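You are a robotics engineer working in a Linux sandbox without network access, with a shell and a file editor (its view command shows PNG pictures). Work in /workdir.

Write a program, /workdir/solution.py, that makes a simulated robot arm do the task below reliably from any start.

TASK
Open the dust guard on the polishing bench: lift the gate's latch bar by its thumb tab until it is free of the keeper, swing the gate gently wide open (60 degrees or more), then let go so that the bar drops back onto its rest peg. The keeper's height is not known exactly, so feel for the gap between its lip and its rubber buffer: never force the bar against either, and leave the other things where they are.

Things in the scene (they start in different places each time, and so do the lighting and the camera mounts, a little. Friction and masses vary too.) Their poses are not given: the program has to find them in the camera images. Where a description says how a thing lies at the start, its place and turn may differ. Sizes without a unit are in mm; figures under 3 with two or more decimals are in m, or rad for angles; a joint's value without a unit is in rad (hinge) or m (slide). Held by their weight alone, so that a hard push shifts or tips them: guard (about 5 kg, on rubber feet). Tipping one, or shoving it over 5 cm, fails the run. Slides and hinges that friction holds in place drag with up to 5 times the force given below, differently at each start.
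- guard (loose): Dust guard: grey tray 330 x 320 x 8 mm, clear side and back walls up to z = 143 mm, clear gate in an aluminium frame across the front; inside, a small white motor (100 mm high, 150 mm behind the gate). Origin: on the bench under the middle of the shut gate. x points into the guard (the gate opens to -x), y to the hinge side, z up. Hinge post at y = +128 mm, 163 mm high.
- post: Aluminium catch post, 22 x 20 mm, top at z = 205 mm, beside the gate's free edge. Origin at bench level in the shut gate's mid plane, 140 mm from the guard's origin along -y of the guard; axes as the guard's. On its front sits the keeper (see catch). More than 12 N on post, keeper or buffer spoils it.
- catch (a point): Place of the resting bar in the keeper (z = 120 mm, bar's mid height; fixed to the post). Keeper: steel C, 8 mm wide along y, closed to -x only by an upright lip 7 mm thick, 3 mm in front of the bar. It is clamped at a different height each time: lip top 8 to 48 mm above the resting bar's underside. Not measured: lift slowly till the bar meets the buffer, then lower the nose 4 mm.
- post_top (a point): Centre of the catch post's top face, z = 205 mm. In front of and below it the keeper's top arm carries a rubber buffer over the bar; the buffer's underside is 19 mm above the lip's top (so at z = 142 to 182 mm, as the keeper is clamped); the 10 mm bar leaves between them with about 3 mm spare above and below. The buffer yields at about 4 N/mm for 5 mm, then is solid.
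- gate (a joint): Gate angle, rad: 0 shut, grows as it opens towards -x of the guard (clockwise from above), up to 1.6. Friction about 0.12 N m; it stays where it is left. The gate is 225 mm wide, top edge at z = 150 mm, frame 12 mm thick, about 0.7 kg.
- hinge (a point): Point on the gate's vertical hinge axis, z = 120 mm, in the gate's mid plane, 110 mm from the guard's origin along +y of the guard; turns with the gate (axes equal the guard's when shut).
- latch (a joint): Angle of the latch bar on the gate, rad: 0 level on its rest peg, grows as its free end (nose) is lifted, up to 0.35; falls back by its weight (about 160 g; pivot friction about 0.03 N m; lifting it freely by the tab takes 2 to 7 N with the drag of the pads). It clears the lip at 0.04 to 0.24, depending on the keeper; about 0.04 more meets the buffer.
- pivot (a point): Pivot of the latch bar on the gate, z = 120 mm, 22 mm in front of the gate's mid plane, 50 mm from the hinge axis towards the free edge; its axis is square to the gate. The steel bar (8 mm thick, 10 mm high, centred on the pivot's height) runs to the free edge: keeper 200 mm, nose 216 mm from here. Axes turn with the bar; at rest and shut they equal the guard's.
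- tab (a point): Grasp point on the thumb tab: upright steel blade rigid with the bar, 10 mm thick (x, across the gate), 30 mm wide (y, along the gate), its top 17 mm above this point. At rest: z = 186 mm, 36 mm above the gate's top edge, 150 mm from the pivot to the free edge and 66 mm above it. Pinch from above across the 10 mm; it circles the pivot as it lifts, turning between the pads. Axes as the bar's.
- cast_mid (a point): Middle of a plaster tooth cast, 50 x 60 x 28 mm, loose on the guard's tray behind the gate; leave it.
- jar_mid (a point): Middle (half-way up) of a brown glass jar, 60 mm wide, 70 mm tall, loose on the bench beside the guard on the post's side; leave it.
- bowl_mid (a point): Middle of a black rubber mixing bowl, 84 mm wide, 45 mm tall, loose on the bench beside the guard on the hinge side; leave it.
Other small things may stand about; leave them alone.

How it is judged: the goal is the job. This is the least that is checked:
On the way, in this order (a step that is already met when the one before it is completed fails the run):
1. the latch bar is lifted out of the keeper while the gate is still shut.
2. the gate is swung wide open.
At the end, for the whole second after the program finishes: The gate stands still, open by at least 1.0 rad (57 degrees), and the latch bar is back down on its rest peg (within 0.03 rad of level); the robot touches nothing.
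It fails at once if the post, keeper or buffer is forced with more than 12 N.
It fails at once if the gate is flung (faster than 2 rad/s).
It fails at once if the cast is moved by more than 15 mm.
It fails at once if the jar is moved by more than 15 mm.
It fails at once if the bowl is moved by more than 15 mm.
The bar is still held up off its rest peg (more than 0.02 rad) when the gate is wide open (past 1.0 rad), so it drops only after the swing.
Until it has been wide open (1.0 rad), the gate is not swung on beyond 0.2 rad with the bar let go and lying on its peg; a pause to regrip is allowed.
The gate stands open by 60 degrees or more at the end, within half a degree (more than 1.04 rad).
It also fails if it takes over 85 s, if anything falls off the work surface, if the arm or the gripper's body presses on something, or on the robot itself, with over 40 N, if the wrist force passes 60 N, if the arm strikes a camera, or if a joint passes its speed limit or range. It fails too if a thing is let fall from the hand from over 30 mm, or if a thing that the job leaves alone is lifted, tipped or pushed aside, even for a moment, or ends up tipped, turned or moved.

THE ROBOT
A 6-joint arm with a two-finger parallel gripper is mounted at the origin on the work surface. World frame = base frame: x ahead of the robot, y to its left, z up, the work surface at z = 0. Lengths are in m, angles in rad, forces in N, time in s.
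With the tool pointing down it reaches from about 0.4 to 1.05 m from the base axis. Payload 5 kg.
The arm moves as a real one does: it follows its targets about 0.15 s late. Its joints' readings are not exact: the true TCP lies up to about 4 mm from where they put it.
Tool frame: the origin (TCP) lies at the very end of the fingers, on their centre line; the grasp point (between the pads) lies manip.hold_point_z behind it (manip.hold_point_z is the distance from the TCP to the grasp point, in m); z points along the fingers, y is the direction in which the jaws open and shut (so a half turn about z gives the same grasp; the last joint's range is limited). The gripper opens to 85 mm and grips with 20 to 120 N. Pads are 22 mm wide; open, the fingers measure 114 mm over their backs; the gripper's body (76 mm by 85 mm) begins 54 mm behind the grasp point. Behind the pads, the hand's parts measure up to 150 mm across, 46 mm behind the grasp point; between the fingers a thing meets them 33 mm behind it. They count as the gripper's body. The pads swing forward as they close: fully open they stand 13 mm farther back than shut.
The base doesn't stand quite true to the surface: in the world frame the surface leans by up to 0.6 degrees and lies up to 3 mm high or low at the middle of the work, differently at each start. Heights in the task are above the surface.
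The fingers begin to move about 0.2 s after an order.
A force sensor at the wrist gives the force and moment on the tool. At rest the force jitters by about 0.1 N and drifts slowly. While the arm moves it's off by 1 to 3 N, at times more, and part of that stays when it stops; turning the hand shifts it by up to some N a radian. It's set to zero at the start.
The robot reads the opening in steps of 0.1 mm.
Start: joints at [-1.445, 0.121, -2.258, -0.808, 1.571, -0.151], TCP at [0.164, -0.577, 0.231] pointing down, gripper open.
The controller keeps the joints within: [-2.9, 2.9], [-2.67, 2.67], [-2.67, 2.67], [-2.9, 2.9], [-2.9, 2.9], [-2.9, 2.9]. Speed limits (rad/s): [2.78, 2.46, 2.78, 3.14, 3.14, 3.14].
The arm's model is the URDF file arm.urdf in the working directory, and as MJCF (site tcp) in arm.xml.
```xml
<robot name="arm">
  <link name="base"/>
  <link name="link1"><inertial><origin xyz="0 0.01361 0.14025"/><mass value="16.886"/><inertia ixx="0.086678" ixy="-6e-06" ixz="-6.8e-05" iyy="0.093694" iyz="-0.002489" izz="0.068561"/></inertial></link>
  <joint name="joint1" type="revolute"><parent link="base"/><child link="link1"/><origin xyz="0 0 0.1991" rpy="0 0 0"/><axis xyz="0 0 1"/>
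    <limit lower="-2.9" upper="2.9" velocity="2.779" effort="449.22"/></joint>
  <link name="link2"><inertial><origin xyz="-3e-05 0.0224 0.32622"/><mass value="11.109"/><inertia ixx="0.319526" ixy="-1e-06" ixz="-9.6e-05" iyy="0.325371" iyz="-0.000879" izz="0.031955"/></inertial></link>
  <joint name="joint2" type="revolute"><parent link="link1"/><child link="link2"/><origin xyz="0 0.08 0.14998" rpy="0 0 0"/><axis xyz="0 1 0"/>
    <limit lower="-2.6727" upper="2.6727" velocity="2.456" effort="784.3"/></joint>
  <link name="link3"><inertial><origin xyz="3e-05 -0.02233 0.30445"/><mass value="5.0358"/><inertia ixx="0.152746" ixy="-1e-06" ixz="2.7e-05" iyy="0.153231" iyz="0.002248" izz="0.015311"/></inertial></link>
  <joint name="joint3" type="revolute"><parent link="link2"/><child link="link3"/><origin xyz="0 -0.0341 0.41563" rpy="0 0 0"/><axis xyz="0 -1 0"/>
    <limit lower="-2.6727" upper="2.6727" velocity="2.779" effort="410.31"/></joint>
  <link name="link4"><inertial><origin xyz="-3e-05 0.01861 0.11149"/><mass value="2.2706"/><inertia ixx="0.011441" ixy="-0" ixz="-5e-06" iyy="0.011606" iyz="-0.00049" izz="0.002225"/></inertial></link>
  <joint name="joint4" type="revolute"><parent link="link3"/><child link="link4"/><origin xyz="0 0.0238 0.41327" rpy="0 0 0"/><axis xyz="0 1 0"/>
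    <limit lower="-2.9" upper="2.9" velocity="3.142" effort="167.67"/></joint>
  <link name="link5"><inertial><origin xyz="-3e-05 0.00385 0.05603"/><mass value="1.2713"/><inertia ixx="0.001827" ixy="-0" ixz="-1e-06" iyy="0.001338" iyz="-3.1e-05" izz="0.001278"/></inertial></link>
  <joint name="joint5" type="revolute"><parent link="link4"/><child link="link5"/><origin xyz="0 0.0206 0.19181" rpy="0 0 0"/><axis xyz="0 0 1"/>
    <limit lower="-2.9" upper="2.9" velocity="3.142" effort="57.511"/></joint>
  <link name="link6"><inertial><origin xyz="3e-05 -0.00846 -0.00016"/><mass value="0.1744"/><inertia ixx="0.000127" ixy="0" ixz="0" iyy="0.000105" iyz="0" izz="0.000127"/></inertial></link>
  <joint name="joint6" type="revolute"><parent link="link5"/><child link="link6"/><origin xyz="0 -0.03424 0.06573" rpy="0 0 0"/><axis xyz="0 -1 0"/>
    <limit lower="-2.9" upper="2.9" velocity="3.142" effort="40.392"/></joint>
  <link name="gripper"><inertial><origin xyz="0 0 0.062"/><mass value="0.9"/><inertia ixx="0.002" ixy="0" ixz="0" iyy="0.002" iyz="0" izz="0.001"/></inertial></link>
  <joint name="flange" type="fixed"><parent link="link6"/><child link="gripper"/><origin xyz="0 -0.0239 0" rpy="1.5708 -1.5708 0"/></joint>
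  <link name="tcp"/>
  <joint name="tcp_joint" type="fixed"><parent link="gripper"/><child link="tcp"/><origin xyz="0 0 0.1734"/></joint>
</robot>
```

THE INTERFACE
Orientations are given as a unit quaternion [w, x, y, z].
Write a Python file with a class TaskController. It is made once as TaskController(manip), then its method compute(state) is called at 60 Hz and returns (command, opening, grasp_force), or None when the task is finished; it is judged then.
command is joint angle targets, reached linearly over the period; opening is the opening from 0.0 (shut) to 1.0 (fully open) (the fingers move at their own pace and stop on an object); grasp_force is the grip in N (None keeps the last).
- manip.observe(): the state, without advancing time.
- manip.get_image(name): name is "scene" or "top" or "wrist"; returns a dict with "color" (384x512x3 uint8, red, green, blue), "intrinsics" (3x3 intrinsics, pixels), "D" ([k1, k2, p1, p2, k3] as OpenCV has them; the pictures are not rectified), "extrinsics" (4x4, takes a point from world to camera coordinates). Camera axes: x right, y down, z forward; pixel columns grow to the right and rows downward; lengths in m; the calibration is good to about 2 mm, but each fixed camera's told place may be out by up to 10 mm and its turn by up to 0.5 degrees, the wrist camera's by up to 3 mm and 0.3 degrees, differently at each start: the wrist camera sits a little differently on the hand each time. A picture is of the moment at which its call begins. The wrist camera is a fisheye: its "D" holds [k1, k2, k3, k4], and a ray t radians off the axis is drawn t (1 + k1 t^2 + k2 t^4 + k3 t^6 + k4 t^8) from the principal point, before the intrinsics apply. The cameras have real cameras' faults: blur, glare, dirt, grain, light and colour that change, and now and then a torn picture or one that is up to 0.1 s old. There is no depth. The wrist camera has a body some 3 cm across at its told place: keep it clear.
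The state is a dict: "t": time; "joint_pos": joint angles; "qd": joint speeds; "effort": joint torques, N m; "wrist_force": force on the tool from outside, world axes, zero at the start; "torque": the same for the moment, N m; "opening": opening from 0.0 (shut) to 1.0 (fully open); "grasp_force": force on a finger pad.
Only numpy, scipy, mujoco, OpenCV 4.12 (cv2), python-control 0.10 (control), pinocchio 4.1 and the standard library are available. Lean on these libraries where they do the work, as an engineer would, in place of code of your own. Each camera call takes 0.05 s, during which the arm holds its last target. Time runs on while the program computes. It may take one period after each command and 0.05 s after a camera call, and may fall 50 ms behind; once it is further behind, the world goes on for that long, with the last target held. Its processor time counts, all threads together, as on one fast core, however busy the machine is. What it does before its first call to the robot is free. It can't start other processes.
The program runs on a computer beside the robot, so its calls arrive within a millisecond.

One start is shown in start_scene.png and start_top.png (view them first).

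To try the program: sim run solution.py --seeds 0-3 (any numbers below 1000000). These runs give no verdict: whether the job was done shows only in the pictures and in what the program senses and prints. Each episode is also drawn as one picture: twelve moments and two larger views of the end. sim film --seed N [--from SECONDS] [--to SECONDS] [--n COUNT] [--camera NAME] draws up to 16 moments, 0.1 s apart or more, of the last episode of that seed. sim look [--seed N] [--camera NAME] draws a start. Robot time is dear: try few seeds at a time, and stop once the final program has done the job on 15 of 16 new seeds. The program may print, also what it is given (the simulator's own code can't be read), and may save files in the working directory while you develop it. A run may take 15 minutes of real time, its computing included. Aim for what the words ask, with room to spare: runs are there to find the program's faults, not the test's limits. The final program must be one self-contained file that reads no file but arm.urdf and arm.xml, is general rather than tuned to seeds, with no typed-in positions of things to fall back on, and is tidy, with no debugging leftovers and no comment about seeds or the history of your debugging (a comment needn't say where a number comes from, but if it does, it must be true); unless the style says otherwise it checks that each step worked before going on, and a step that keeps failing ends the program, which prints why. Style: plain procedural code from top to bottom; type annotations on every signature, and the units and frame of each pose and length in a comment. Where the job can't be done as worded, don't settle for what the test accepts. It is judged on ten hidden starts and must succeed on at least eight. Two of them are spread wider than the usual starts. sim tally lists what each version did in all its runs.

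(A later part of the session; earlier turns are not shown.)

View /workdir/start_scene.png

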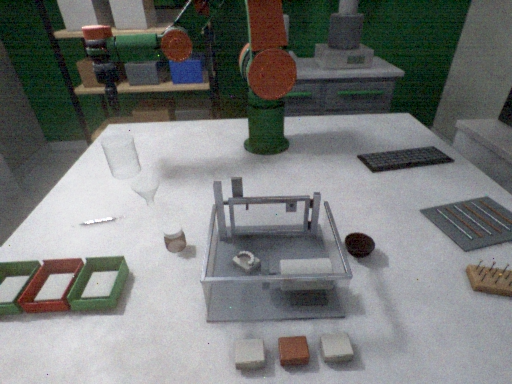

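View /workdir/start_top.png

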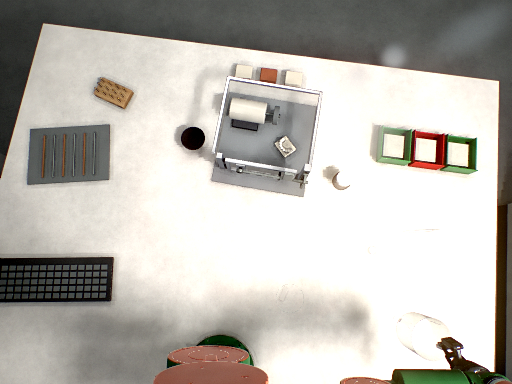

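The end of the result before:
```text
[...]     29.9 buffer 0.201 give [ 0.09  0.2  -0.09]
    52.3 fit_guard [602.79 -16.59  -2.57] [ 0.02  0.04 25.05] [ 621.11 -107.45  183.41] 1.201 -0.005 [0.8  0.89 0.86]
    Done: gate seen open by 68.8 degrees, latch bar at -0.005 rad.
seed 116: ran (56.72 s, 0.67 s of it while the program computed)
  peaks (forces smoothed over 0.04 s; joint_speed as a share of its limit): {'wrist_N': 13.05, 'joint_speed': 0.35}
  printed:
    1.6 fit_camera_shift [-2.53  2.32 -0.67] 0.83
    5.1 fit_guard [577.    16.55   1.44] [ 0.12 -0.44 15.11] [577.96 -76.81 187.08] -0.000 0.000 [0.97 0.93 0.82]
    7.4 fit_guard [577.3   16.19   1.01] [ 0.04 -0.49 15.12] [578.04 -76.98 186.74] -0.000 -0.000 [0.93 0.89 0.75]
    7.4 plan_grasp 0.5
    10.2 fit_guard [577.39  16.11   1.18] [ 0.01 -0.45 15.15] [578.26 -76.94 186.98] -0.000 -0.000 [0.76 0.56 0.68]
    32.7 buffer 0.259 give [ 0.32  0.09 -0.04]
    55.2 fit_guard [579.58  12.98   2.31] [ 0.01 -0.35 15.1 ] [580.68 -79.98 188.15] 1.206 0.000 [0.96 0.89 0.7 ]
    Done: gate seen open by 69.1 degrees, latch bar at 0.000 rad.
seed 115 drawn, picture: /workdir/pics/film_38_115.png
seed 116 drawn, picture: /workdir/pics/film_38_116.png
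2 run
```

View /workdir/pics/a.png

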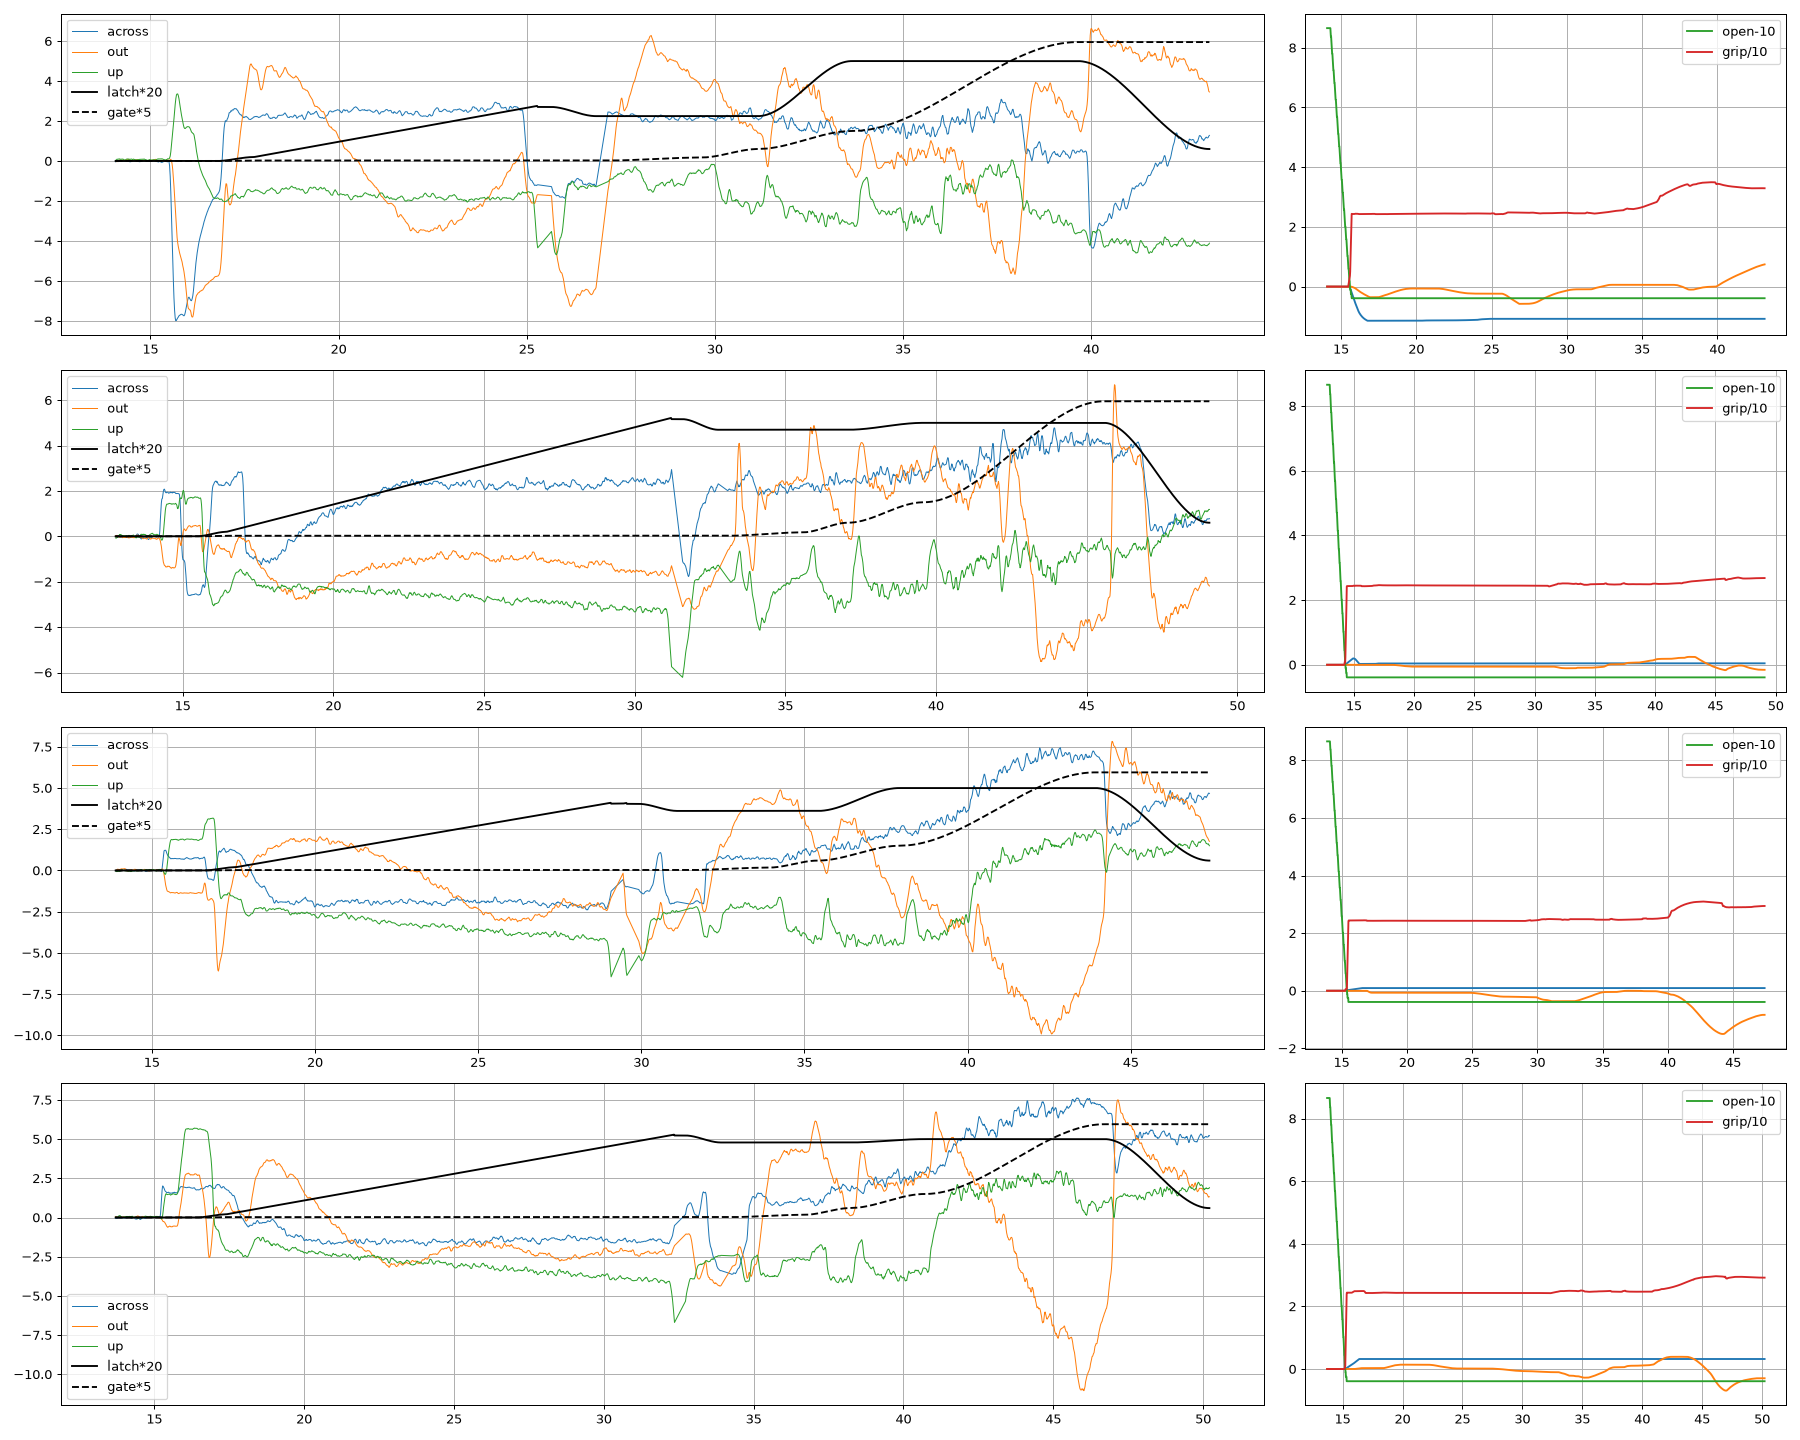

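```bash
cd /workdir; sim film --seed 103 --camera scene --from 0 --to 49.5 --n 4; sim film --seed 103 --camera wrist --from 24 --to 32 --n 6
```

View /workdir/pics/film_36_103.png

```text
picture: /workdir/pics/part_0_103.png
picture: /workdir/pics/part_1_103.png
```

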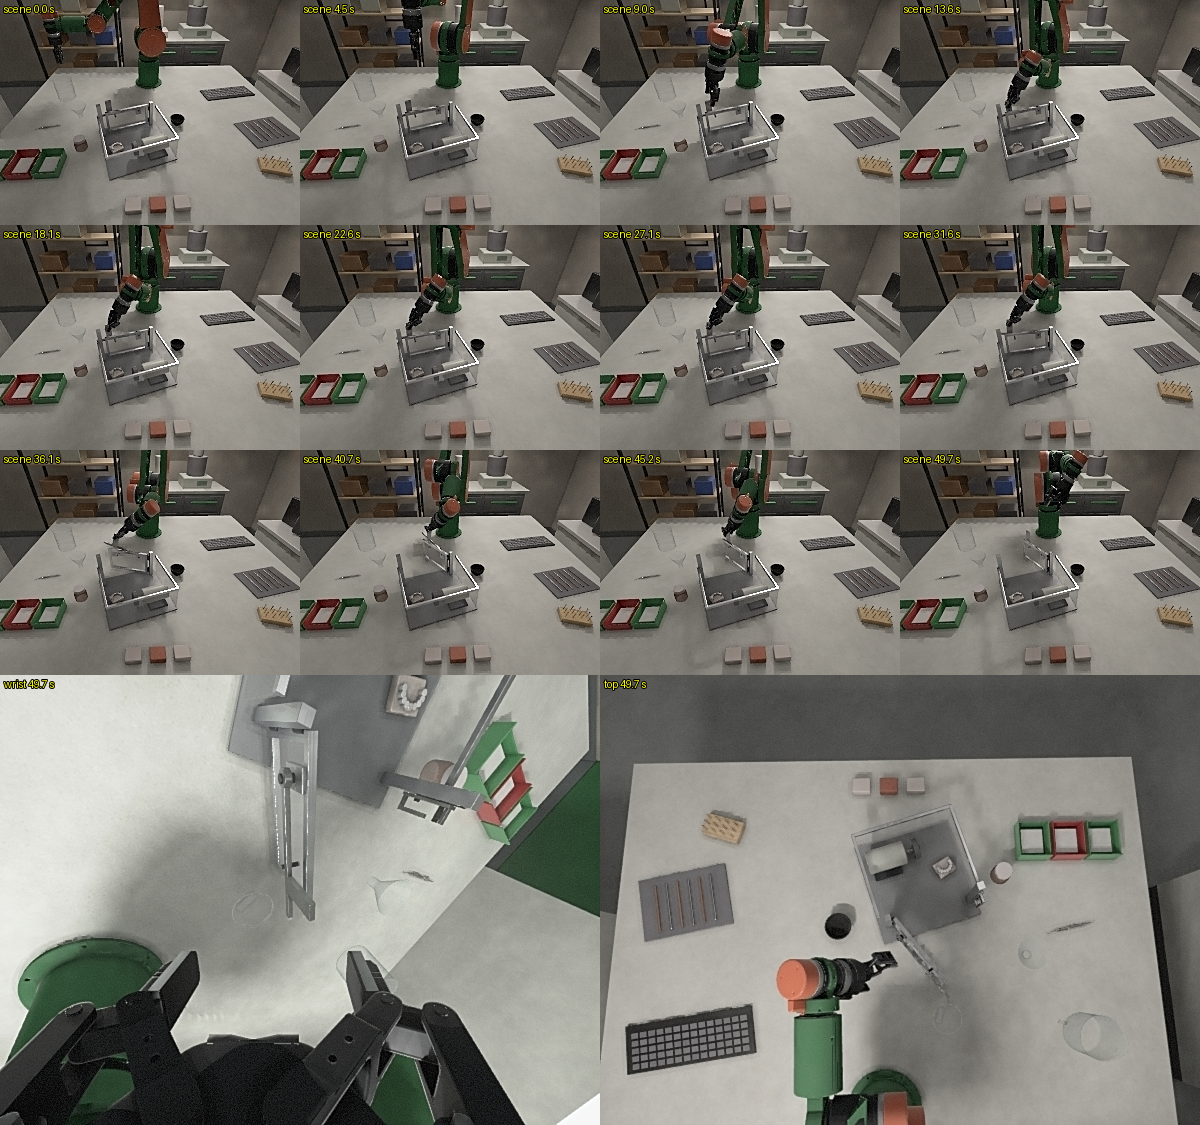

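```bash
cd /workdir; python - <<'E'
import cv2,numpy as np
I=cv2.imread('pics/part_0_103.png'); print(I.shape)
for f in ('36_102','36_103','38_115','38_116'):
    I=cv2.imread('pics/film_%s.png'%f,0).astype('float32'); a=I[:225,:300]; b=I[450:675,900:]
    print(f,np.round(cv2.phaseCorrelate(a[135:190,90:210].copy(),b[135:190,90:210].copy(),cv2.createHanningWindow((120,55),cv2.CV_32F))[0],2))
E
```

View /workdir/pics/part_1_103.png

```bash
cd /workdir; cat solution.py; awk 'length>115' solution.py
```

```text
(900, 1200, 3)
36_102 [-0.01  0.01]
36_103 [ 0.05 -0.05]
38_115 [-0.02  0.03]
38_116 [ 0.   -0.05]
```

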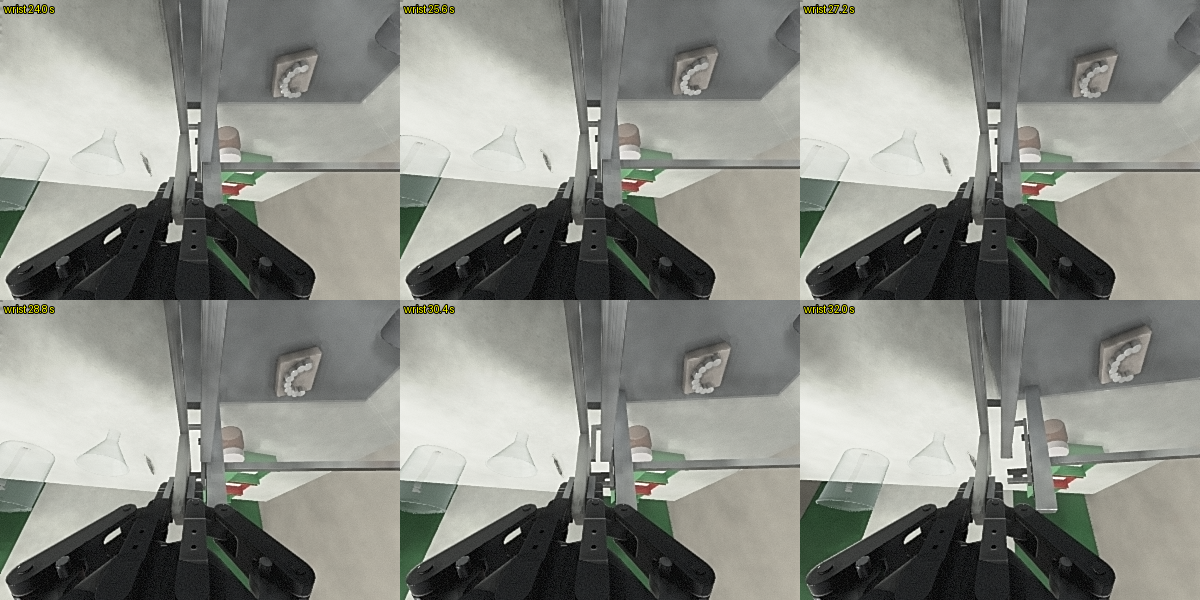

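```text
"""Open the dust guard: find it, pinch the latch tab, feel for the keeper's gap, swing, let go.

Units: m, rad, N and s, unless a comment says mm or px. A pose is a 4x4 matrix.
Frames:
  world  the robot's base: x ahead, y left, z up.
  guard  on the bench under the shut gate's middle: x into the guard, y to the hinge, z up.
  gate   turns with the gate; it is the guard frame while the gate is shut.
  bar    turns with the latch bar; it is the gate frame while the bar lies on its peg.
  tool   at the TCP: z along the fingers, y along the jaws' travel, x towards the wrist camera.
"""
import itertools
from typing import Any, Callable, Generator

import cv2
import mujoco
import numpy as np
from scipy.optimize import least_squares
from scipy.spatial.transform import Rotation

Array = np.ndarray
Command = tuple[Array, float, float]  # joint targets (rad), opening (0 to 1), grip (N)
Step = Generator[Command, None, Any]  # a step of the job: yields one command per period
View = dict[str, Any]                 # a picture with its calibration, see take_view
Robot = dict[str, Any]                # interface, last state and last command, see open_guard

# ---------------------------------------------------------------- the guard

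HINGE = np.array([0.0, 0.110, 0.120])     # m, guard frame
PIVOT = np.array([-0.022, 0.060, 0.120])  # m, gate frame
TAB = np.array([-0.022, -0.090, 0.186])   # m, bar frame: the grasp point
TAB_THICKNESS = 0.010                     # m
KEEPER_RADIUS = 0.200                     # m, from the pivot to the keeper

# Boxes as x0, x1, y0, y1, z0, z1, written in mm. Sizes that the task leaves out were
# measured in wrist pictures.
GUARD_BOXES = 1e-3 * np.array([  # guard frame
    [-50, 280, -160, 160, 0, 8],       # tray
    [-4, 18, -150, -130, 8, 205],      # catch post
    [-1, 15, 120, 136, 8, 163],        # hinge post
    [15, 279, 148, 156, 135, 143],     # rails on the clear walls
    [15, 279, -156, -148, 135, 143],
    [271, 279, -148, 148, 135, 143]])
GATE_BOXES = 1e-3 * np.array([  # gate frame: the aluminium frame's four sides
    [-6, 6, -115, 110, 138, 150],
    [-6, 6, -115, 110, 20, 32],
    [-6, 6, -115, -103, 32, 138],
    [-6, 6, 98, 110, 32, 138]])
BAR_BOXES = 1e-3 * np.array([  # bar frame: bar and tab
    [-26, -18, -156, 50, 115, 125],
    [-27, -17, -105, -75, 125, 203]])
MOTOR_BOXES = 1e-3 * np.array([[150, 220, -20, 135, 8, 100]])  # guard frame; only hides edges
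HAND_BOXES = 1e-3 * np.array([  # tool frame, fully open; only hide edges
    [-14, 14, 40, 60, -55, -10],
    [-14, 14, -60, -40, -55, -10],
    [-20, 20, 35, 80, -120, -52],
    [-20, 20, -80, -35, -120, -52],
    [-38, 38, -45, 45, -120, -95]])

# Long level edges for the coarse search, guard frame, written in mm: by height z, the axis an
# edge runs along (0: x, 1: y), its ends on that axis and its place on the other.
LEVEL_EDGES = {
    6: [(1, -160, 160, -50), (1, -160, 160, 280), (0, -50, 280, -160), (0, -50, 280, 160)],
    141: [(1, -150, 150, 270), (1, -150, 150, 280), (0, 15, 275, -157), (0, 15, 275, -147),
          (0, 15, 275, 157), (0, 15, 275, 147)],
    148: [(1, -115, 110, 6), (1, -115, 110, -6)]}

# Outline of the open +y pad as the wrist camera sees it: end points, tool frame, written in mm.
PAD_OUTLINE = 1e-3 * np.array([
    [[11, 44, -13], [11, 49, -13]],
    [[9, 43, -13], [0, 43, -13]],
    [[0, 43, -13], [-9, 43, -13]],
    [[-11, 43, -16], [-11, 43, -26]],
    [[-11, 43, -26], [-11, 43, -36]],
    [[11, 50, -14], [11, 50, -20]]])


class StepFailed(Exception):
    """A step could not be done; the message says why."""


# ---------------------------------------------------------------- geometry

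def make_pose(position: Any = (0, 0, 0), rotvec: Any = (0, 0, 0)) -> Array:
    """Pose from a position (m) and a rotation vector (rad), both in the parent frame."""
    pose = np.eye(4)
    pose[:3, :3] = cv2.Rodrigues(np.array(rotvec, float))[0]
    pose[:3, 3] = position
    return pose


def turn_about(point: Array, rotvec: Any) -> Array:
    """Pose that turns by rotvec (rad) about point (m), both in the parent frame."""
    return make_pose(point, rotvec) @ make_pose(-point)


def transform(pose: Array, points: Array) -> Array:
    """Points (m) of the pose's own frame, in its parent frame."""
    return points @ pose[:3, :3].T + pose[:3, 3]


def gate_pose(gate: float) -> Array:
    """Gate frame in the guard frame at a gate angle (rad)."""
    return turn_about(HINGE, (0, 0, -gate))


def bar_pose(gate: float, latch: float) -> Array:
    """Bar frame in the guard frame at a gate and a latch angle (rad)."""
    return gate_pose(gate) @ turn_about(PIVOT, (-latch, 0, 0))


# ---------------------------------------------------------------- vision

def project(view: View, points: Array) -> Array:
    """Pixels (px) of points (m, world frame)."""
    in_camera = transform(view["extrinsics"], points.reshape(-1, 3))
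    x, y, z = in_camera.T
    d, k = view["D"], view["intrinsics"]
    if view["fisheye"]:
        r = np.maximum(np.hypot(x, y), 1e-9)
        t = np.arctan2(r, z)
        scale = t * np.polyval([d[3], d[2], d[1], d[0], 1], t * t) / r
    else:  # the tangential terms are below a pixel
        r2 = np.minimum((x * x + y * y) / (z * z), 1.5)
        scale = np.polyval([d[4], d[1], d[0], 1], r2) / z
    pixels = np.stack([k[0, 0] * x * scale + k[0, 2], k[1, 1] * y * scale + k[1, 2]], -1)
    return pixels.reshape(points.shape[:-1] + (2,))


def sample(image: Array, pixels: Array) -> Array:
    """Image values at a 2-D array of pixels (px)."""
    return cv2.remap(image, pixels.astype(np.float32), None, cv2.INTER_LINEAR,
                     borderMode=cv2.BORDER_REPLICATE)


def search_guard(view: View, centre: Array, reach: float, yaws: Array, cell: float) -> Array:
    """Guard pose (world frame) whose long level edges best match the picture.

    Tries each of yaws (rad) on a grid of cell (m) within reach (m) of centre (m, world frame).
    """
    span, margin = round(reach / cell), round(0.3 / cell)
    ticks = np.arange(-span - margin, span + margin + 1, dtype=np.float32) * cell
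    xs, ys = np.meshgrid(ticks, ticks, indexing="ij")
    plans = {z: sample(view["grey"], project(view, centre + np.dstack([xs, ys, 0 * xs + z * 1e-3])))
             for z in LEVEL_EDGES}
    best_score, best_pose = -np.inf, np.eye(4)
    for yaw in yaws:
        turn = cv2.getRotationMatrix2D((span + margin, span + margin), -np.degrees(yaw), 1)
        score = np.zeros((2 * span + 1, 2 * span + 1), np.float32)
        for z, edges in LEVEL_EDGES.items():
            plan = cv2.warpAffine(plans[z], turn, xs.shape, borderMode=cv2.BORDER_REPLICATE)
            along_x = np.abs(cv2.Sobel(plan, cv2.CV_32F, 1, 0, scale=1 / 8))
            along_y = np.abs(cv2.Sobel(plan, cv2.CV_32F, 0, 1, scale=1 / 8))
            lie = (along_x - along_y) / (along_x + along_y + 0.03)  # +1: an edge along x
            for axis, start, end, place in edges:
                length = round((end - start) * 1e-3 / cell) | 1
                middle, across = (margin + round(mm * 1e-3 / cell) for mm in ((start + end) / 2, place))
                if axis == 0:
                    line, row, column = cv2.blur(lie, (1, length)), middle, across
                else:
                    line, row, column = -cv2.blur(lie, (length, 1)), across, middle
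                score += (2 if z < 100 else 1) * line[row:row + 2 * span + 1, column:column + 2 * span + 1]
        if score.max() > best_score:
            row, column = np.unravel_index(score.argmax(), score.shape)
            best_score = score.max()
            best_pose = (make_pose(centre, (0, 0, yaw))
                         @ make_pose(((row - span) * cell, (column - span) * cell, 0)))
    return best_pose


def outline_pieces(boxes: Array, eye: Array) -> Array:
    """The boxes' outlines seen from eye, cut into pieces: n x 2 ends (m, the boxes' frame)."""
    pieces = []
    for box, axis in itertools.product(boxes.reshape(-1, 3, 2), range(3)):
        others = [(axis + 1) % 3, (axis + 2) % 3]
        for sides in itertools.product((0, 1), repeat=2):
            facing = [(eye[a] - box[a, s]) * (2 * s - 1) > 0 for a, s in zip(others, sides)]
            if facing[0] != facing[1]:
                cuts = np.linspace(*box[axis], int(np.ptp(box[axis]) / 0.012) + 2)
                points = np.tile(box[:, 0], (len(cuts), 1))
                points[:, others] = box[others, sides]
                points[:, axis] = cuts
                pieces.append(np.stack([points[:-1], points[1:]], 1))
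    return np.concatenate(pieces)


def is_hidden(points: Array, eye: Array, boxes: Array) -> Array:
    """For each point, whether a box lies between it and eye (all m, the boxes' frame)."""
    rays = (eye - points)[:, None, :, None] + 1e-12
    shrunk = boxes.reshape(-1, 3, 2) + [2e-4, -2e-4]
    crossings = np.sort((shrunk - points[:, None, :, None]) / rays, -1)
    enter, leave = crossings[..., 0].max(-1), crossings[..., 1].min(-1)
    return ((enter < leave) & (leave > 0) & (enter < 1)).any(-1)


def part_poses(guard: Array, gate: float, latch: float) -> Array:
    """Guard, gate and bar frames in the world frame; gate and latch are angles (rad)."""
    return np.array([guard, guard @ gate_pose(gate), guard @ bar_pose(gate, latch)])


def visible_edges(view: View, poses: Array) -> tuple[Array, Array]:
    """Outline pieces in sight (m, each in its part's frame) and each one's index into poses."""
    eye = np.linalg.inv(view["extrinsics"])[:3, 3]  # m, world frame
    parts = list(zip(poses, (GUARD_BOXES, GATE_BOXES, BAR_BOXES)))
    blockers = parts + [(poses[0], MOTOR_BOXES), (view["tool"], HAND_BOXES)]
    height, width = view["grey"].shape
    kept, owners = [], []
    for index, (pose, boxes) in enumerate(parts):
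        pieces = outline_pieces(boxes, transform(np.linalg.inv(pose), eye))
        ends = transform(pose, pieces)  # m, world frame
        pixels = project(view, ends)
        keep = ((pixels > 6) & (pixels < (width - 7, height - 7))).all((1, 2))
        keep &= np.linalg.norm(pixels[:, 1] - pixels[:, 0], axis=1) > 3
        for frame, solids in blockers:
            back = np.linalg.inv(frame)
            hidden = is_hidden(transform(back, ends.reshape(-1, 3)), transform(back, eye), solids)
            keep &= ~hidden.reshape(-1, 2).any(1)
        kept.append(pieces[keep])
        owners.append(np.full(keep.sum(), index))
    return np.concatenate(kept), np.concatenate(owners)


def match_edges(view: View, ends: Array, blur: float) -> tuple[Array, Array, Array]:
    """Look for picture edges within about blur (px) of pieces (n x 2 ends, m, world frame).

    Returns each piece's normal, the edge's place along that normal (px) and a weight (0 to 1).
    """
    pixels = project(view, ends)
    along = pixels[:, 1] - pixels[:, 0]
    normals = along[:, ::-1] * (1, -1) / np.linalg.norm(along, axis=1, keepdims=True)
    offsets = np.arange(-3 * blur - 1, 3 * blur + 1.01, 0.5)  # px
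    profile = np.mean([sample(view["grey"], (pixels[:, 0] + share * along)[:, None]
                              + offsets[:, None] * normals[:, None])
                       for share in np.linspace(0.1, 0.9, 7)], 0)
    slope = np.abs(np.gradient(profile, 0.5, axis=1))
    peak = 1 + (slope * np.exp(-0.5 * (offsets / blur) ** 2))[:, 1:-1].argmax(1)
    rows = np.arange(len(peak))
    for _ in range(2):  # climb from the weighted peak to the slope's own
        step = np.argmax([slope[rows, peak + i] for i in (-1, 0, 1)], 0) - 1
        peak = np.clip(peak + step, 1, len(offsets) - 2)
    before, top, after = (slope[rows, peak + i] for i in (-1, 0, 1))
    found = offsets[peak] + 0.5 * np.clip((after - before) / (4 * top - 2 * before - 2 * after + 1e-9), -1, 1)
    return normals, (pixels.mean(1) * normals).sum(1) + found, top ** 2 / (top ** 2 + 0.03 ** 2)


def fit_edges(views: list[View], place: Callable[[Array], list[Array]], start: Array, spread: Array,
              blur: float) -> tuple[Array, list[Array]]:
    """One round of edge fitting, from start, for parameters expected at 0 +- spread.

    place gives each view's pieces (m, world frame) for some parameters; blur is in px. Returns
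    the parameters and, per view, which pieces then lie on an edge of the picture.
    """
    matches = [match_edges(view, ends, blur) for view, ends in zip(views, place(start))]

    def misses(scaled: Array) -> list[Array]:  # px
        return [(project(view, ends).mean(1) * normals).sum(1) - found
                for view, ends, (normals, found, _) in zip(views, place(scaled * spread), matches)]

    def residuals(scaled: Array) -> Array:  # Cauchy loss on the edges, plain squares on the expectation
        ratio = np.concatenate([miss * match[2] for miss, match in zip(misses(scaled), matches)]) / (0.4 * blur)
        return np.concatenate([0.4 * blur * np.sign(ratio) * np.sqrt(np.log1p(ratio ** 2)), 0.5 * scaled])

    scaled = least_squares(residuals, start / spread, method="lm", xtol=1e-3, ftol=1e-4).x
    return scaled * spread, [(np.abs(miss) < 1.2) & (match[2] > 0.25)
                             for miss, match in zip(misses(scaled), matches)]


def fit_camera_shift(view: View) -> tuple[Array, float]:
    """How far the wrist camera sits from its told place (m, tool frame), from the open pads.

    Also returns the share of the pads' outline that was found.
    """
    outline = np.concatenate([PAD_OUTLINE, PAD_OUTLINE * (1, -1, 1)])
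    shift = np.zeros(3)
    for blur in (8.0, 5.0, 3.0, 1.5, 1.5):
        shift, found = fit_edges([view], lambda s: [transform(view["tool"], outline - s)],
                                 shift, np.full(3, 0.002), blur)
    return shift, found[0].mean()


def fit_guard(views: list[View], guard: Array, gate: float, gate_spread: float, latch_spread: float,
              blurs: tuple[float, ...]) -> tuple[Array, float, float, Array]:
    """Refine the guard's pose (world frame) and its gate and latch angles (rad) in wrist views.

    The spreads (rad) say how far the angles may lie from gate and from 0; blurs are in px. Also
    returns the share of the guard's, the gate's and the bar's outline found in the last view.
    """
    spread = np.array([0.01, 0.01, 0.004, 0.006, 0.006, 0.03, gate_spread, latch_spread])

    def poses_at(change: Array) -> Array:
        return part_poses(guard @ make_pose(change[:3], change[3:6]), gate + change[6], change[7])

    def place(change: Array) -> list[Array]:
        poses = poses_at(change)
        return [pieces @ poses[owners, :3, :3].transpose(0, 2, 1) + poses[owners, None, :3, 3]
                for pieces, owners in edges]

    change = np.zeros(8)
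    edges = [visible_edges(view, poses_at(change)) for view in views]
    for blur in blurs:
        change, found = fit_edges(views, place, change, spread, blur)
    shares = np.bincount(edges[-1][1], found[-1], 3) / np.maximum(np.bincount(edges[-1][1], None, 3), 1)
    return poses_at(change)[0], gate + change[6], change[7], shares
< truncated lines 303-426 >
...isheye=camera == "wrist",
                grey=cv2.GaussianBlur(np.log(median.astype(np.float32) + 20), (0, 0), 0.6))
    if camera == "wrist":
        view["tool"] = tool_pose(robot["manip"].observe()["joint_pos"])
        view["extrinsics"] = view["extrinsics"] @ make_pose(-view["tool"][:3, :3] @ robot["camera_shift"])
    return view


def look_from(robot: Robot, goal: Array) -> Step:
    """Move the tool to goal (world frame) and return a wrist view from there."""
    yield from move_free(robot, goal)
    yield from settle(robot)
    return take_view(robot, "wrist")


# ---------------------------------------------------------------- finding the guard

TRAVEL_HEIGHT = 0.40  # m, world frame: TCP height that clears everything on the bench
HOVER = 0.075         # m above the grasp
# Tool poses for looking, guard frame: over the gate, and tilted, from behind it.
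LOOK_DOWN = make_pose((0.0, 0.0, TRAVEL_HEIGHT)) @ DOWN
LOOK_BACK = make_pose((0.07, -0.03, 0.33), (0, 0.3, 0)) @ DOWN


def calibrate_camera(robot: Robot) -> Step:
    """Rise to travel height and find the wrist camera's true place from the open pads."""
    goal = tool_pose(robot["joints"])
    goal[2, 3] = TRAVEL_HEIGHT
    for _ in range(3):
        shift, share = fit_camera_shift((yield from look_from(robot, goal)))
        if share > 0.55 and np.abs(shift).max() < 0.006:
            robot["camera_shift"] = shift
            return
        goal = make_pose(rotvec=(0, 0, 0.3)) @ goal
    raise StepFailed("the pads cannot be made out in the wrist picture")


def find_guard(robot: Robot) -> Step:
    """Find the guard in a fixed camera, then confirm and refine it with the wrist camera.

    Returns its pose (world frame) and the wrist views that show it.
    """
    workspace = np.array([0.65, 0.0, 0.0])  # m, world frame: middle of the bench ahead
    for view in [take_view(robot, camera) for camera in ("top", "scene")]:
        guard = search_guard(view, workspace, 0.35, np.arange(-0.8, 0.81, 0.03), 0.004)
        if solve_joints(guard @ LOOK_DOWN, robot["joints"])[1] < 0:
            continue
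        views = [(yield from look_from(robot, guard @ LOOK_DOWN))]
        yaws = np.arctan2(guard[1, 0], guard[0, 0]) + np.arange(-0.08, 0.081, 0.01)
        guard = search_guard(views[0], guard[:3, 3], 0.05, yaws, 0.002)
        guard, _, _, shares = fit_guard(views, guard, 0.0, 1e-4, 1e-4, (4, 3, 2, 1.2))
        if shares[0] < 0.5:
            continue
        views.append((yield from look_from(robot, guard @ LOOK_BACK)))
        guard, _, _, shares = fit_guard(views, guard, 0.0, 1e-4, 1e-4, (3, 2, 1.2))
        if shares[:2].min() > 0.45:
            return guard, views
    raise StepFailed("the guard with its shut gate cannot be found")


# ---------------------------------------------------------------- working the latch and the gate

AJAR = 0.005          # rad, gate: within the keeper's play, off both the stop and the lip
PAST_LIP = 0.035      # rad, gate: the bar is over the lip
PAST_KEEPER = 0.12    # rad, gate: the bar is clear of the keeper
RAISED_BY = 0.3       # rad, gate: the bar has come up to CARRY
WIDE_OPEN = 1.19      # rad, gate: 68 degrees
CARRY = 0.25          # rad, latch: held so during the swing, which also eases the arm's reach
LET_GO = 0.03         # rad, latch: just above the peg
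BUFFER_RANGE = (0.05, 0.32)  # rad, latch: the buffer is met in between
FEEL_SPEED = 0.017    # rad/s, latch
FREE_LOAD = 5.0       # N at the tab: taken for the free lift until that has been measured
FEEL_RISE = 2.0       # N at the tab: the rise that tells of the buffer
NOSE_DROP = 0.004     # m at the keeper, from first touch of the buffer to the gap's middle
TAB_STIFFNESS = 5e3   # N/m at the tab, pressing on the buffer
LIP_FORCE = 7.5       # N across the gate: more than the hinge's drag, so the bar has caught
BLOCKED_FORCE = 15.0  # N across the gate, once clear of the keeper

# Unit directions at the tab, bar frame: across the gate, away from the pivot, and lifting.
ACROSS = np.array([1.0, 0.0, 0.0])
TAB_RADIUS = np.linalg.norm(TAB - PIVOT)  # m
OUTWARD = (TAB - PIVOT) / TAB_RADIUS
UPWARD = np.cross(OUTWARD, ACROSS)
# How fast the hand gives way to a load that it should not bear, m/s per N. The grasp is stiffer
# along the bar than across the gate, so it needs a lower gain there to stay stable.
YIELD_ACROSS = 2e-4
YIELD_OUTWARD = 7e-5


def grasp_pose(robot: Robot, grasp: dict[str, Any]) -> Array:
    """Tool pose (world frame) that holds the tab.

    grasp has "guard" (pose, world frame), "gate" and "latch" (rad), "lean" (rad: the hand's tilt
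    on the tab, towards the hinge), "give" (m, bar frame: how far the hand has given way) and
    "bias" (N, world frame: the wrist force with an empty hand).
    """
    return (grasp["guard"] @ bar_pose(grasp["gate"], grasp["latch"])
            @ make_pose(TAB + grasp["give"], (-grasp["lean"], 0, 0))
            @ DOWN @ make_pose((0, 0, robot["manip"].hold_point_z)))


def plan_grasp(robot: Robot, guard: Array) -> dict[str, Any]:
    """Grasp with just enough lean to keep the whole job well in reach; guard: world frame.

    The gate opens towards the robot, where an upright hand may run out of elbow travel.
    """
    path = [(0, 0), (0, BUFFER_RANGE[1]),  # rad: gate, latch
            *np.linspace((PAST_KEEPER, BUFFER_RANGE[0]), (RAISED_BY, CARRY), 3),
            *np.linspace((0.45, CARRY), (WIDE_OPEN, CARRY), 5),
            *np.linspace((WIDE_OPEN, 0.5 * CARRY), (WIDE_OPEN, LET_GO), 2)]
    options = []
    for lean in np.arange(0.0, 0.81, 0.1):
        grasp = dict(guard=guard, gate=0.0, latch=0.0, lean=lean, give=np.zeros(3), bias=np.zeros(3))
        room = min(solve_joints(grasp_pose(robot, dict(grasp, gate=gate, latch=latch)), robot["joints"])[1]
                   for gate, latch in path)
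        options.append((min(room, 0.12) - 0.04 * lean, room, grasp))
    _, room, grasp = max(options, key=lambda option: option[0])
    if room < 0.01:
        raise StepFailed("the gate's swing is out of the arm's reach")
    return grasp


def tab_force(robot: Robot, grasp: dict[str, Any]) -> Array:
    """Force of the tab on the hand (N, bar frame)."""
    bar = grasp["guard"] @ bar_pose(grasp["gate"], grasp["latch"])
    return (mean_force(robot, 4) - grasp["bias"]) @ bar[:3, :3]


def held_latch(robot: Robot, grasp: dict[str, Any]) -> float:
    """Latch angle (rad) that the hand has reached; it lags behind grasp["latch"]."""
    lag = tool_pose(robot["state"]["joint_pos"])[:3, 3] - grasp_pose(robot, grasp)[:3, 3]  # m, world frame
    bar = grasp["guard"] @ bar_pose(grasp["gate"], grasp["latch"])
    return grasp["latch"] + lag @ bar[:3, :3] @ UPWARD / TAB_RADIUS


def comply(robot: Robot, grasp: dict[str, Any], across_band: float) -> Step:
    """Hold the grasp for one period and return the tab's force (N, bar frame).

    The hand gives way to loads towards or from the pivot, and to those across the gate that
    pass across_band (N).
    """
    force = tab_force(robot, grasp)
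    for direction, band, gain in ((OUTWARD, 2.0, YIELD_OUTWARD), (ACROSS, across_band, YIELD_ACROSS)):
        load = force @ direction
        grasp["give"] = grasp["give"] + gain * PERIOD * (load - np.clip(load, -band, band)) * direction
    robot["joints"] = joints_for(robot, grasp_pose(robot, grasp))
    yield from tick(robot)
    return force


def holds_tab(robot: Robot) -> bool:
    """Whether the pads are pressed on something as thick as the tab."""
    state = robot["state"]
    return abs(state["opening"] * STROKE - TAB_THICKNESS) < 0.004 and state["grasp_force"] > 5.0


def guide(robot: Robot, grasp: dict[str, Any], gate: float, latch: float, seconds: float,
          limit: float = np.inf) -> Step:
    """Take the held tab to a gate and a latch angle (rad).

    Returns False if it stopped because the gate resisted opening with more than limit (N).
    """
    start = np.array([grasp["gate"], grasp["latch"]])
    path = start + ramp(seconds)[:, None] * ((gate, latch) - start)
    for index, angles in enumerate(path):
        grasp["gate"], grasp["latch"] = angles
        force = yield from comply(robot, grasp, np.inf)
        if not holds_tab(robot):
            raise StepFailed("the tab slipped from the fingers")
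        if force @ ACROSS > limit:  # stop where the arm is, not where its target is
            grasp["gate"], grasp["latch"] = path[max(index - round(ARM_LAG / PERIOD), 0)]
            return False
    return True


def pinch_tab(robot: Robot, grasp: dict[str, Any], views: list[View]) -> Step:
    """Take a last look from just above the tab, go down and close on it slowly."""
    for _ in range(3):
        robot["opening"], grasp["give"] = 1.0, np.zeros(3)
        views.append((yield from look_from(robot, make_pose((0, 0, HOVER)) @ grasp_pose(robot, grasp))))
        grasp["guard"] = fit_guard(views, grasp["guard"], 0.0, 1e-4, 1e-4, (2, 1.2))[0]
        robot["opening"] = 0.4
        yield from wait(robot, 0.4)
        if (yield from move_line(robot, grasp_pose(robot, grasp), 2.0)):
            robot["opening"] = 0.22
            yield from wait(robot, 0.9)
            grasp["bias"] = mean_force(robot, 15)
            for opening in np.concatenate([np.linspace(0.22, 0.08, round(1.8 / PERIOD)),
                                           np.zeros(round(0.9 / PERIOD))]):
                robot["opening"] = opening
                yield from comply(robot, grasp, 0.4)
            if holds_tab(robot):
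                return
        robot["opening"] = 0.4
        yield from wait(robot, 0.8)
        yield from move_line(robot, make_pose((0, 0, HOVER)) @ grasp_pose(robot, grasp), 1.2)
    raise StepFailed("the tab cannot be pinched")


def feel_buffer(robot: Robot, grasp: dict[str, Any]) -> Step:
    """Lift slowly until the bar meets the buffer. Returns the latch angle (rad) of first touch.

    The sensor's zero wanders, so a touch is a quick rise over the recent load that lasts when
    the hand stops.
    """
    loads = []  # N, against the lift, one per period
    while grasp["latch"] < BUFFER_RANGE[1]:
        grasp["latch"] += FEEL_SPEED * PERIOD
        loads.append(-(yield from comply(robot, grasp, 2.5)) @ UPWARD)
        if not holds_tab(robot):
            raise StepFailed("the tab slipped from the fingers")
        free_load = np.median(loads[-90:-30]) if len(loads) > 60 else FREE_LOAD
        if grasp["latch"] > BUFFER_RANGE[0] and loads[-1] > free_load + FEEL_RISE:
            yield from guide(robot, grasp, grasp["gate"], grasp["latch"] - FEEL_SPEED * ARM_LAG, PERIOD)
            yield from wait(robot, 0.35)
            rise = -tab_force(robot, grasp) @ UPWARD - free_load
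            if rise > 0.5 * FEEL_RISE:
                return held_latch(robot, grasp) - rise / TAB_STIFFNESS / TAB_RADIUS
    raise StepFailed("the bar never met the buffer")


def leave_keeper(robot: Robot, grasp: dict[str, Any]) -> Step:
    """Find the gap between lip and buffer and ease the bar out through it."""
    yield from guide(robot, grasp, AJAR, 0.01, 1.0)
    for _ in range(3):
        gap = (yield from feel_buffer(robot, grasp)) - NOSE_DROP / KEEPER_RADIUS  # rad, latch
        yield from guide(robot, grasp, AJAR, gap, 1.2)
        yield from wait(robot, 0.3)
        if (yield from guide(robot, grasp, PAST_LIP, gap, 2.5, LIP_FORCE)):
            if (yield from guide(robot, grasp, PAST_KEEPER, gap, 1.5, LIP_FORCE)):
                return
        yield from guide(robot, grasp, AJAR, gap, 0.3 + 20 * grasp["gate"])
        yield from guide(robot, grasp, AJAR, gap - 0.015, 0.8)
    raise StepFailed("the bar keeps catching on the keeper")


def swing_gate(robot: Robot, grasp: dict[str, Any]) -> Step:
    """Swing the gate wide open with the bar held up, then bring the bar down near its peg."""
    for gate, latch, seconds in ((RAISED_BY, CARRY, 2.5), (WIDE_OPEN, CARRY, 6.0), (WIDE_OPEN, LET_GO, 3.5)):
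        if not (yield from guide(robot, grasp, gate, latch, seconds, BLOCKED_FORCE)):
            raise StepFailed(f"the gate is blocked at {grasp['gate']:.2f} rad")
    yield from settle(robot)


def let_go(robot: Robot, grasp: dict[str, Any]) -> Step:
    """Open the fingers so that the bar drops on its peg, and lift the hand clear."""
    for share in ramp(1.0):
        robot["opening"] = 0.08 + 0.37 * share
        yield from tick(robot)
    yield from wait(robot, 0.5)
    if robot["state"]["opening"] < 0.35:
        raise StepFailed("the fingers did not open")
    if not (yield from move_line(robot, make_pose((0, 0, HOVER)) @ grasp_pose(robot, grasp), 1.5)):
        raise StepFailed("the hand caught on something as it rose")


def check_result(robot: Robot, grasp: dict[str, Any]) -> Step:
    """Look at the open gate from one side, where the bar's height shows, and check both angles."""
    guard = grasp["guard"]  # world frame
    robot["opening"] = 1.0
    seen = "no viewpoint is in reach"
    for side, tilt in ((-0.12, -0.45), (0.13, 0.45), (0.10, 0.2)):  # m along the gate frame's x; rad
        goal = (guard @ gate_pose(WIDE_OPEN) @ make_pose((side, 0.0, 0.33), (0, tilt, 0))
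                @ make_pose(rotvec=(-0.5 * grasp["lean"], 0, 0)) @ DOWN)
        if solve_joints(goal, robot["joints"])[1] < 0.02:
            continue
        view = yield from look_from(robot, goal)
        _, gate, latch, shares = fit_guard([view], guard, WIDE_OPEN, 0.05, 0.05, (5, 3, 2, 1.2))
        seen = f"gate seen open by {np.degrees(gate):.1f} degrees, latch bar at {latch:.3f} rad"
        if shares[1:].min() > 0.4 and gate > np.radians(60) and abs(latch) < 0.02:
            print(f"Done: {seen}.")
            return
    raise StepFailed(f"the result cannot be confirmed: {seen}")


def open_guard(manip: Any) -> Step:
    """The whole job."""
    state = manip.observe()
    robot = dict(manip=manip, state=state, joints=state["joint_pos"], opening=1.0,
                 last_joints=state["joint_pos"], heading=np.zeros(6), lead=np.zeros(6),
                 forces=[state["wrist_force"]], camera_shift=np.zeros(3))
    yield from calibrate_camera(robot)
    guard, views = yield from find_guard(robot)
    grasp = plan_grasp(robot, guard)
    yield from pinch_tab(robot, grasp, views)
    yield from leave_keeper(robot, grasp)
    yield from swing_gate(robot, grasp)
    yield from let_go(robot, grasp)
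    yield from check_result(robot, grasp)


class TaskController:
    """Runs open_guard, one period per call."""

    def __init__(self, manip: Any) -> None:
        cv2.setNumThreads(1)
        self.job = open_guard(manip)
        self.started = False

    def compute(self, state: dict[str, Any]) -> Command | None:
        try:
            command = self.job.send(state if self.started else None)
        except StopIteration:
            return None
        except StepFailed as failure:
            print(f"Stopped: {failure}.")
            return None
        self.started = True
        return command
```

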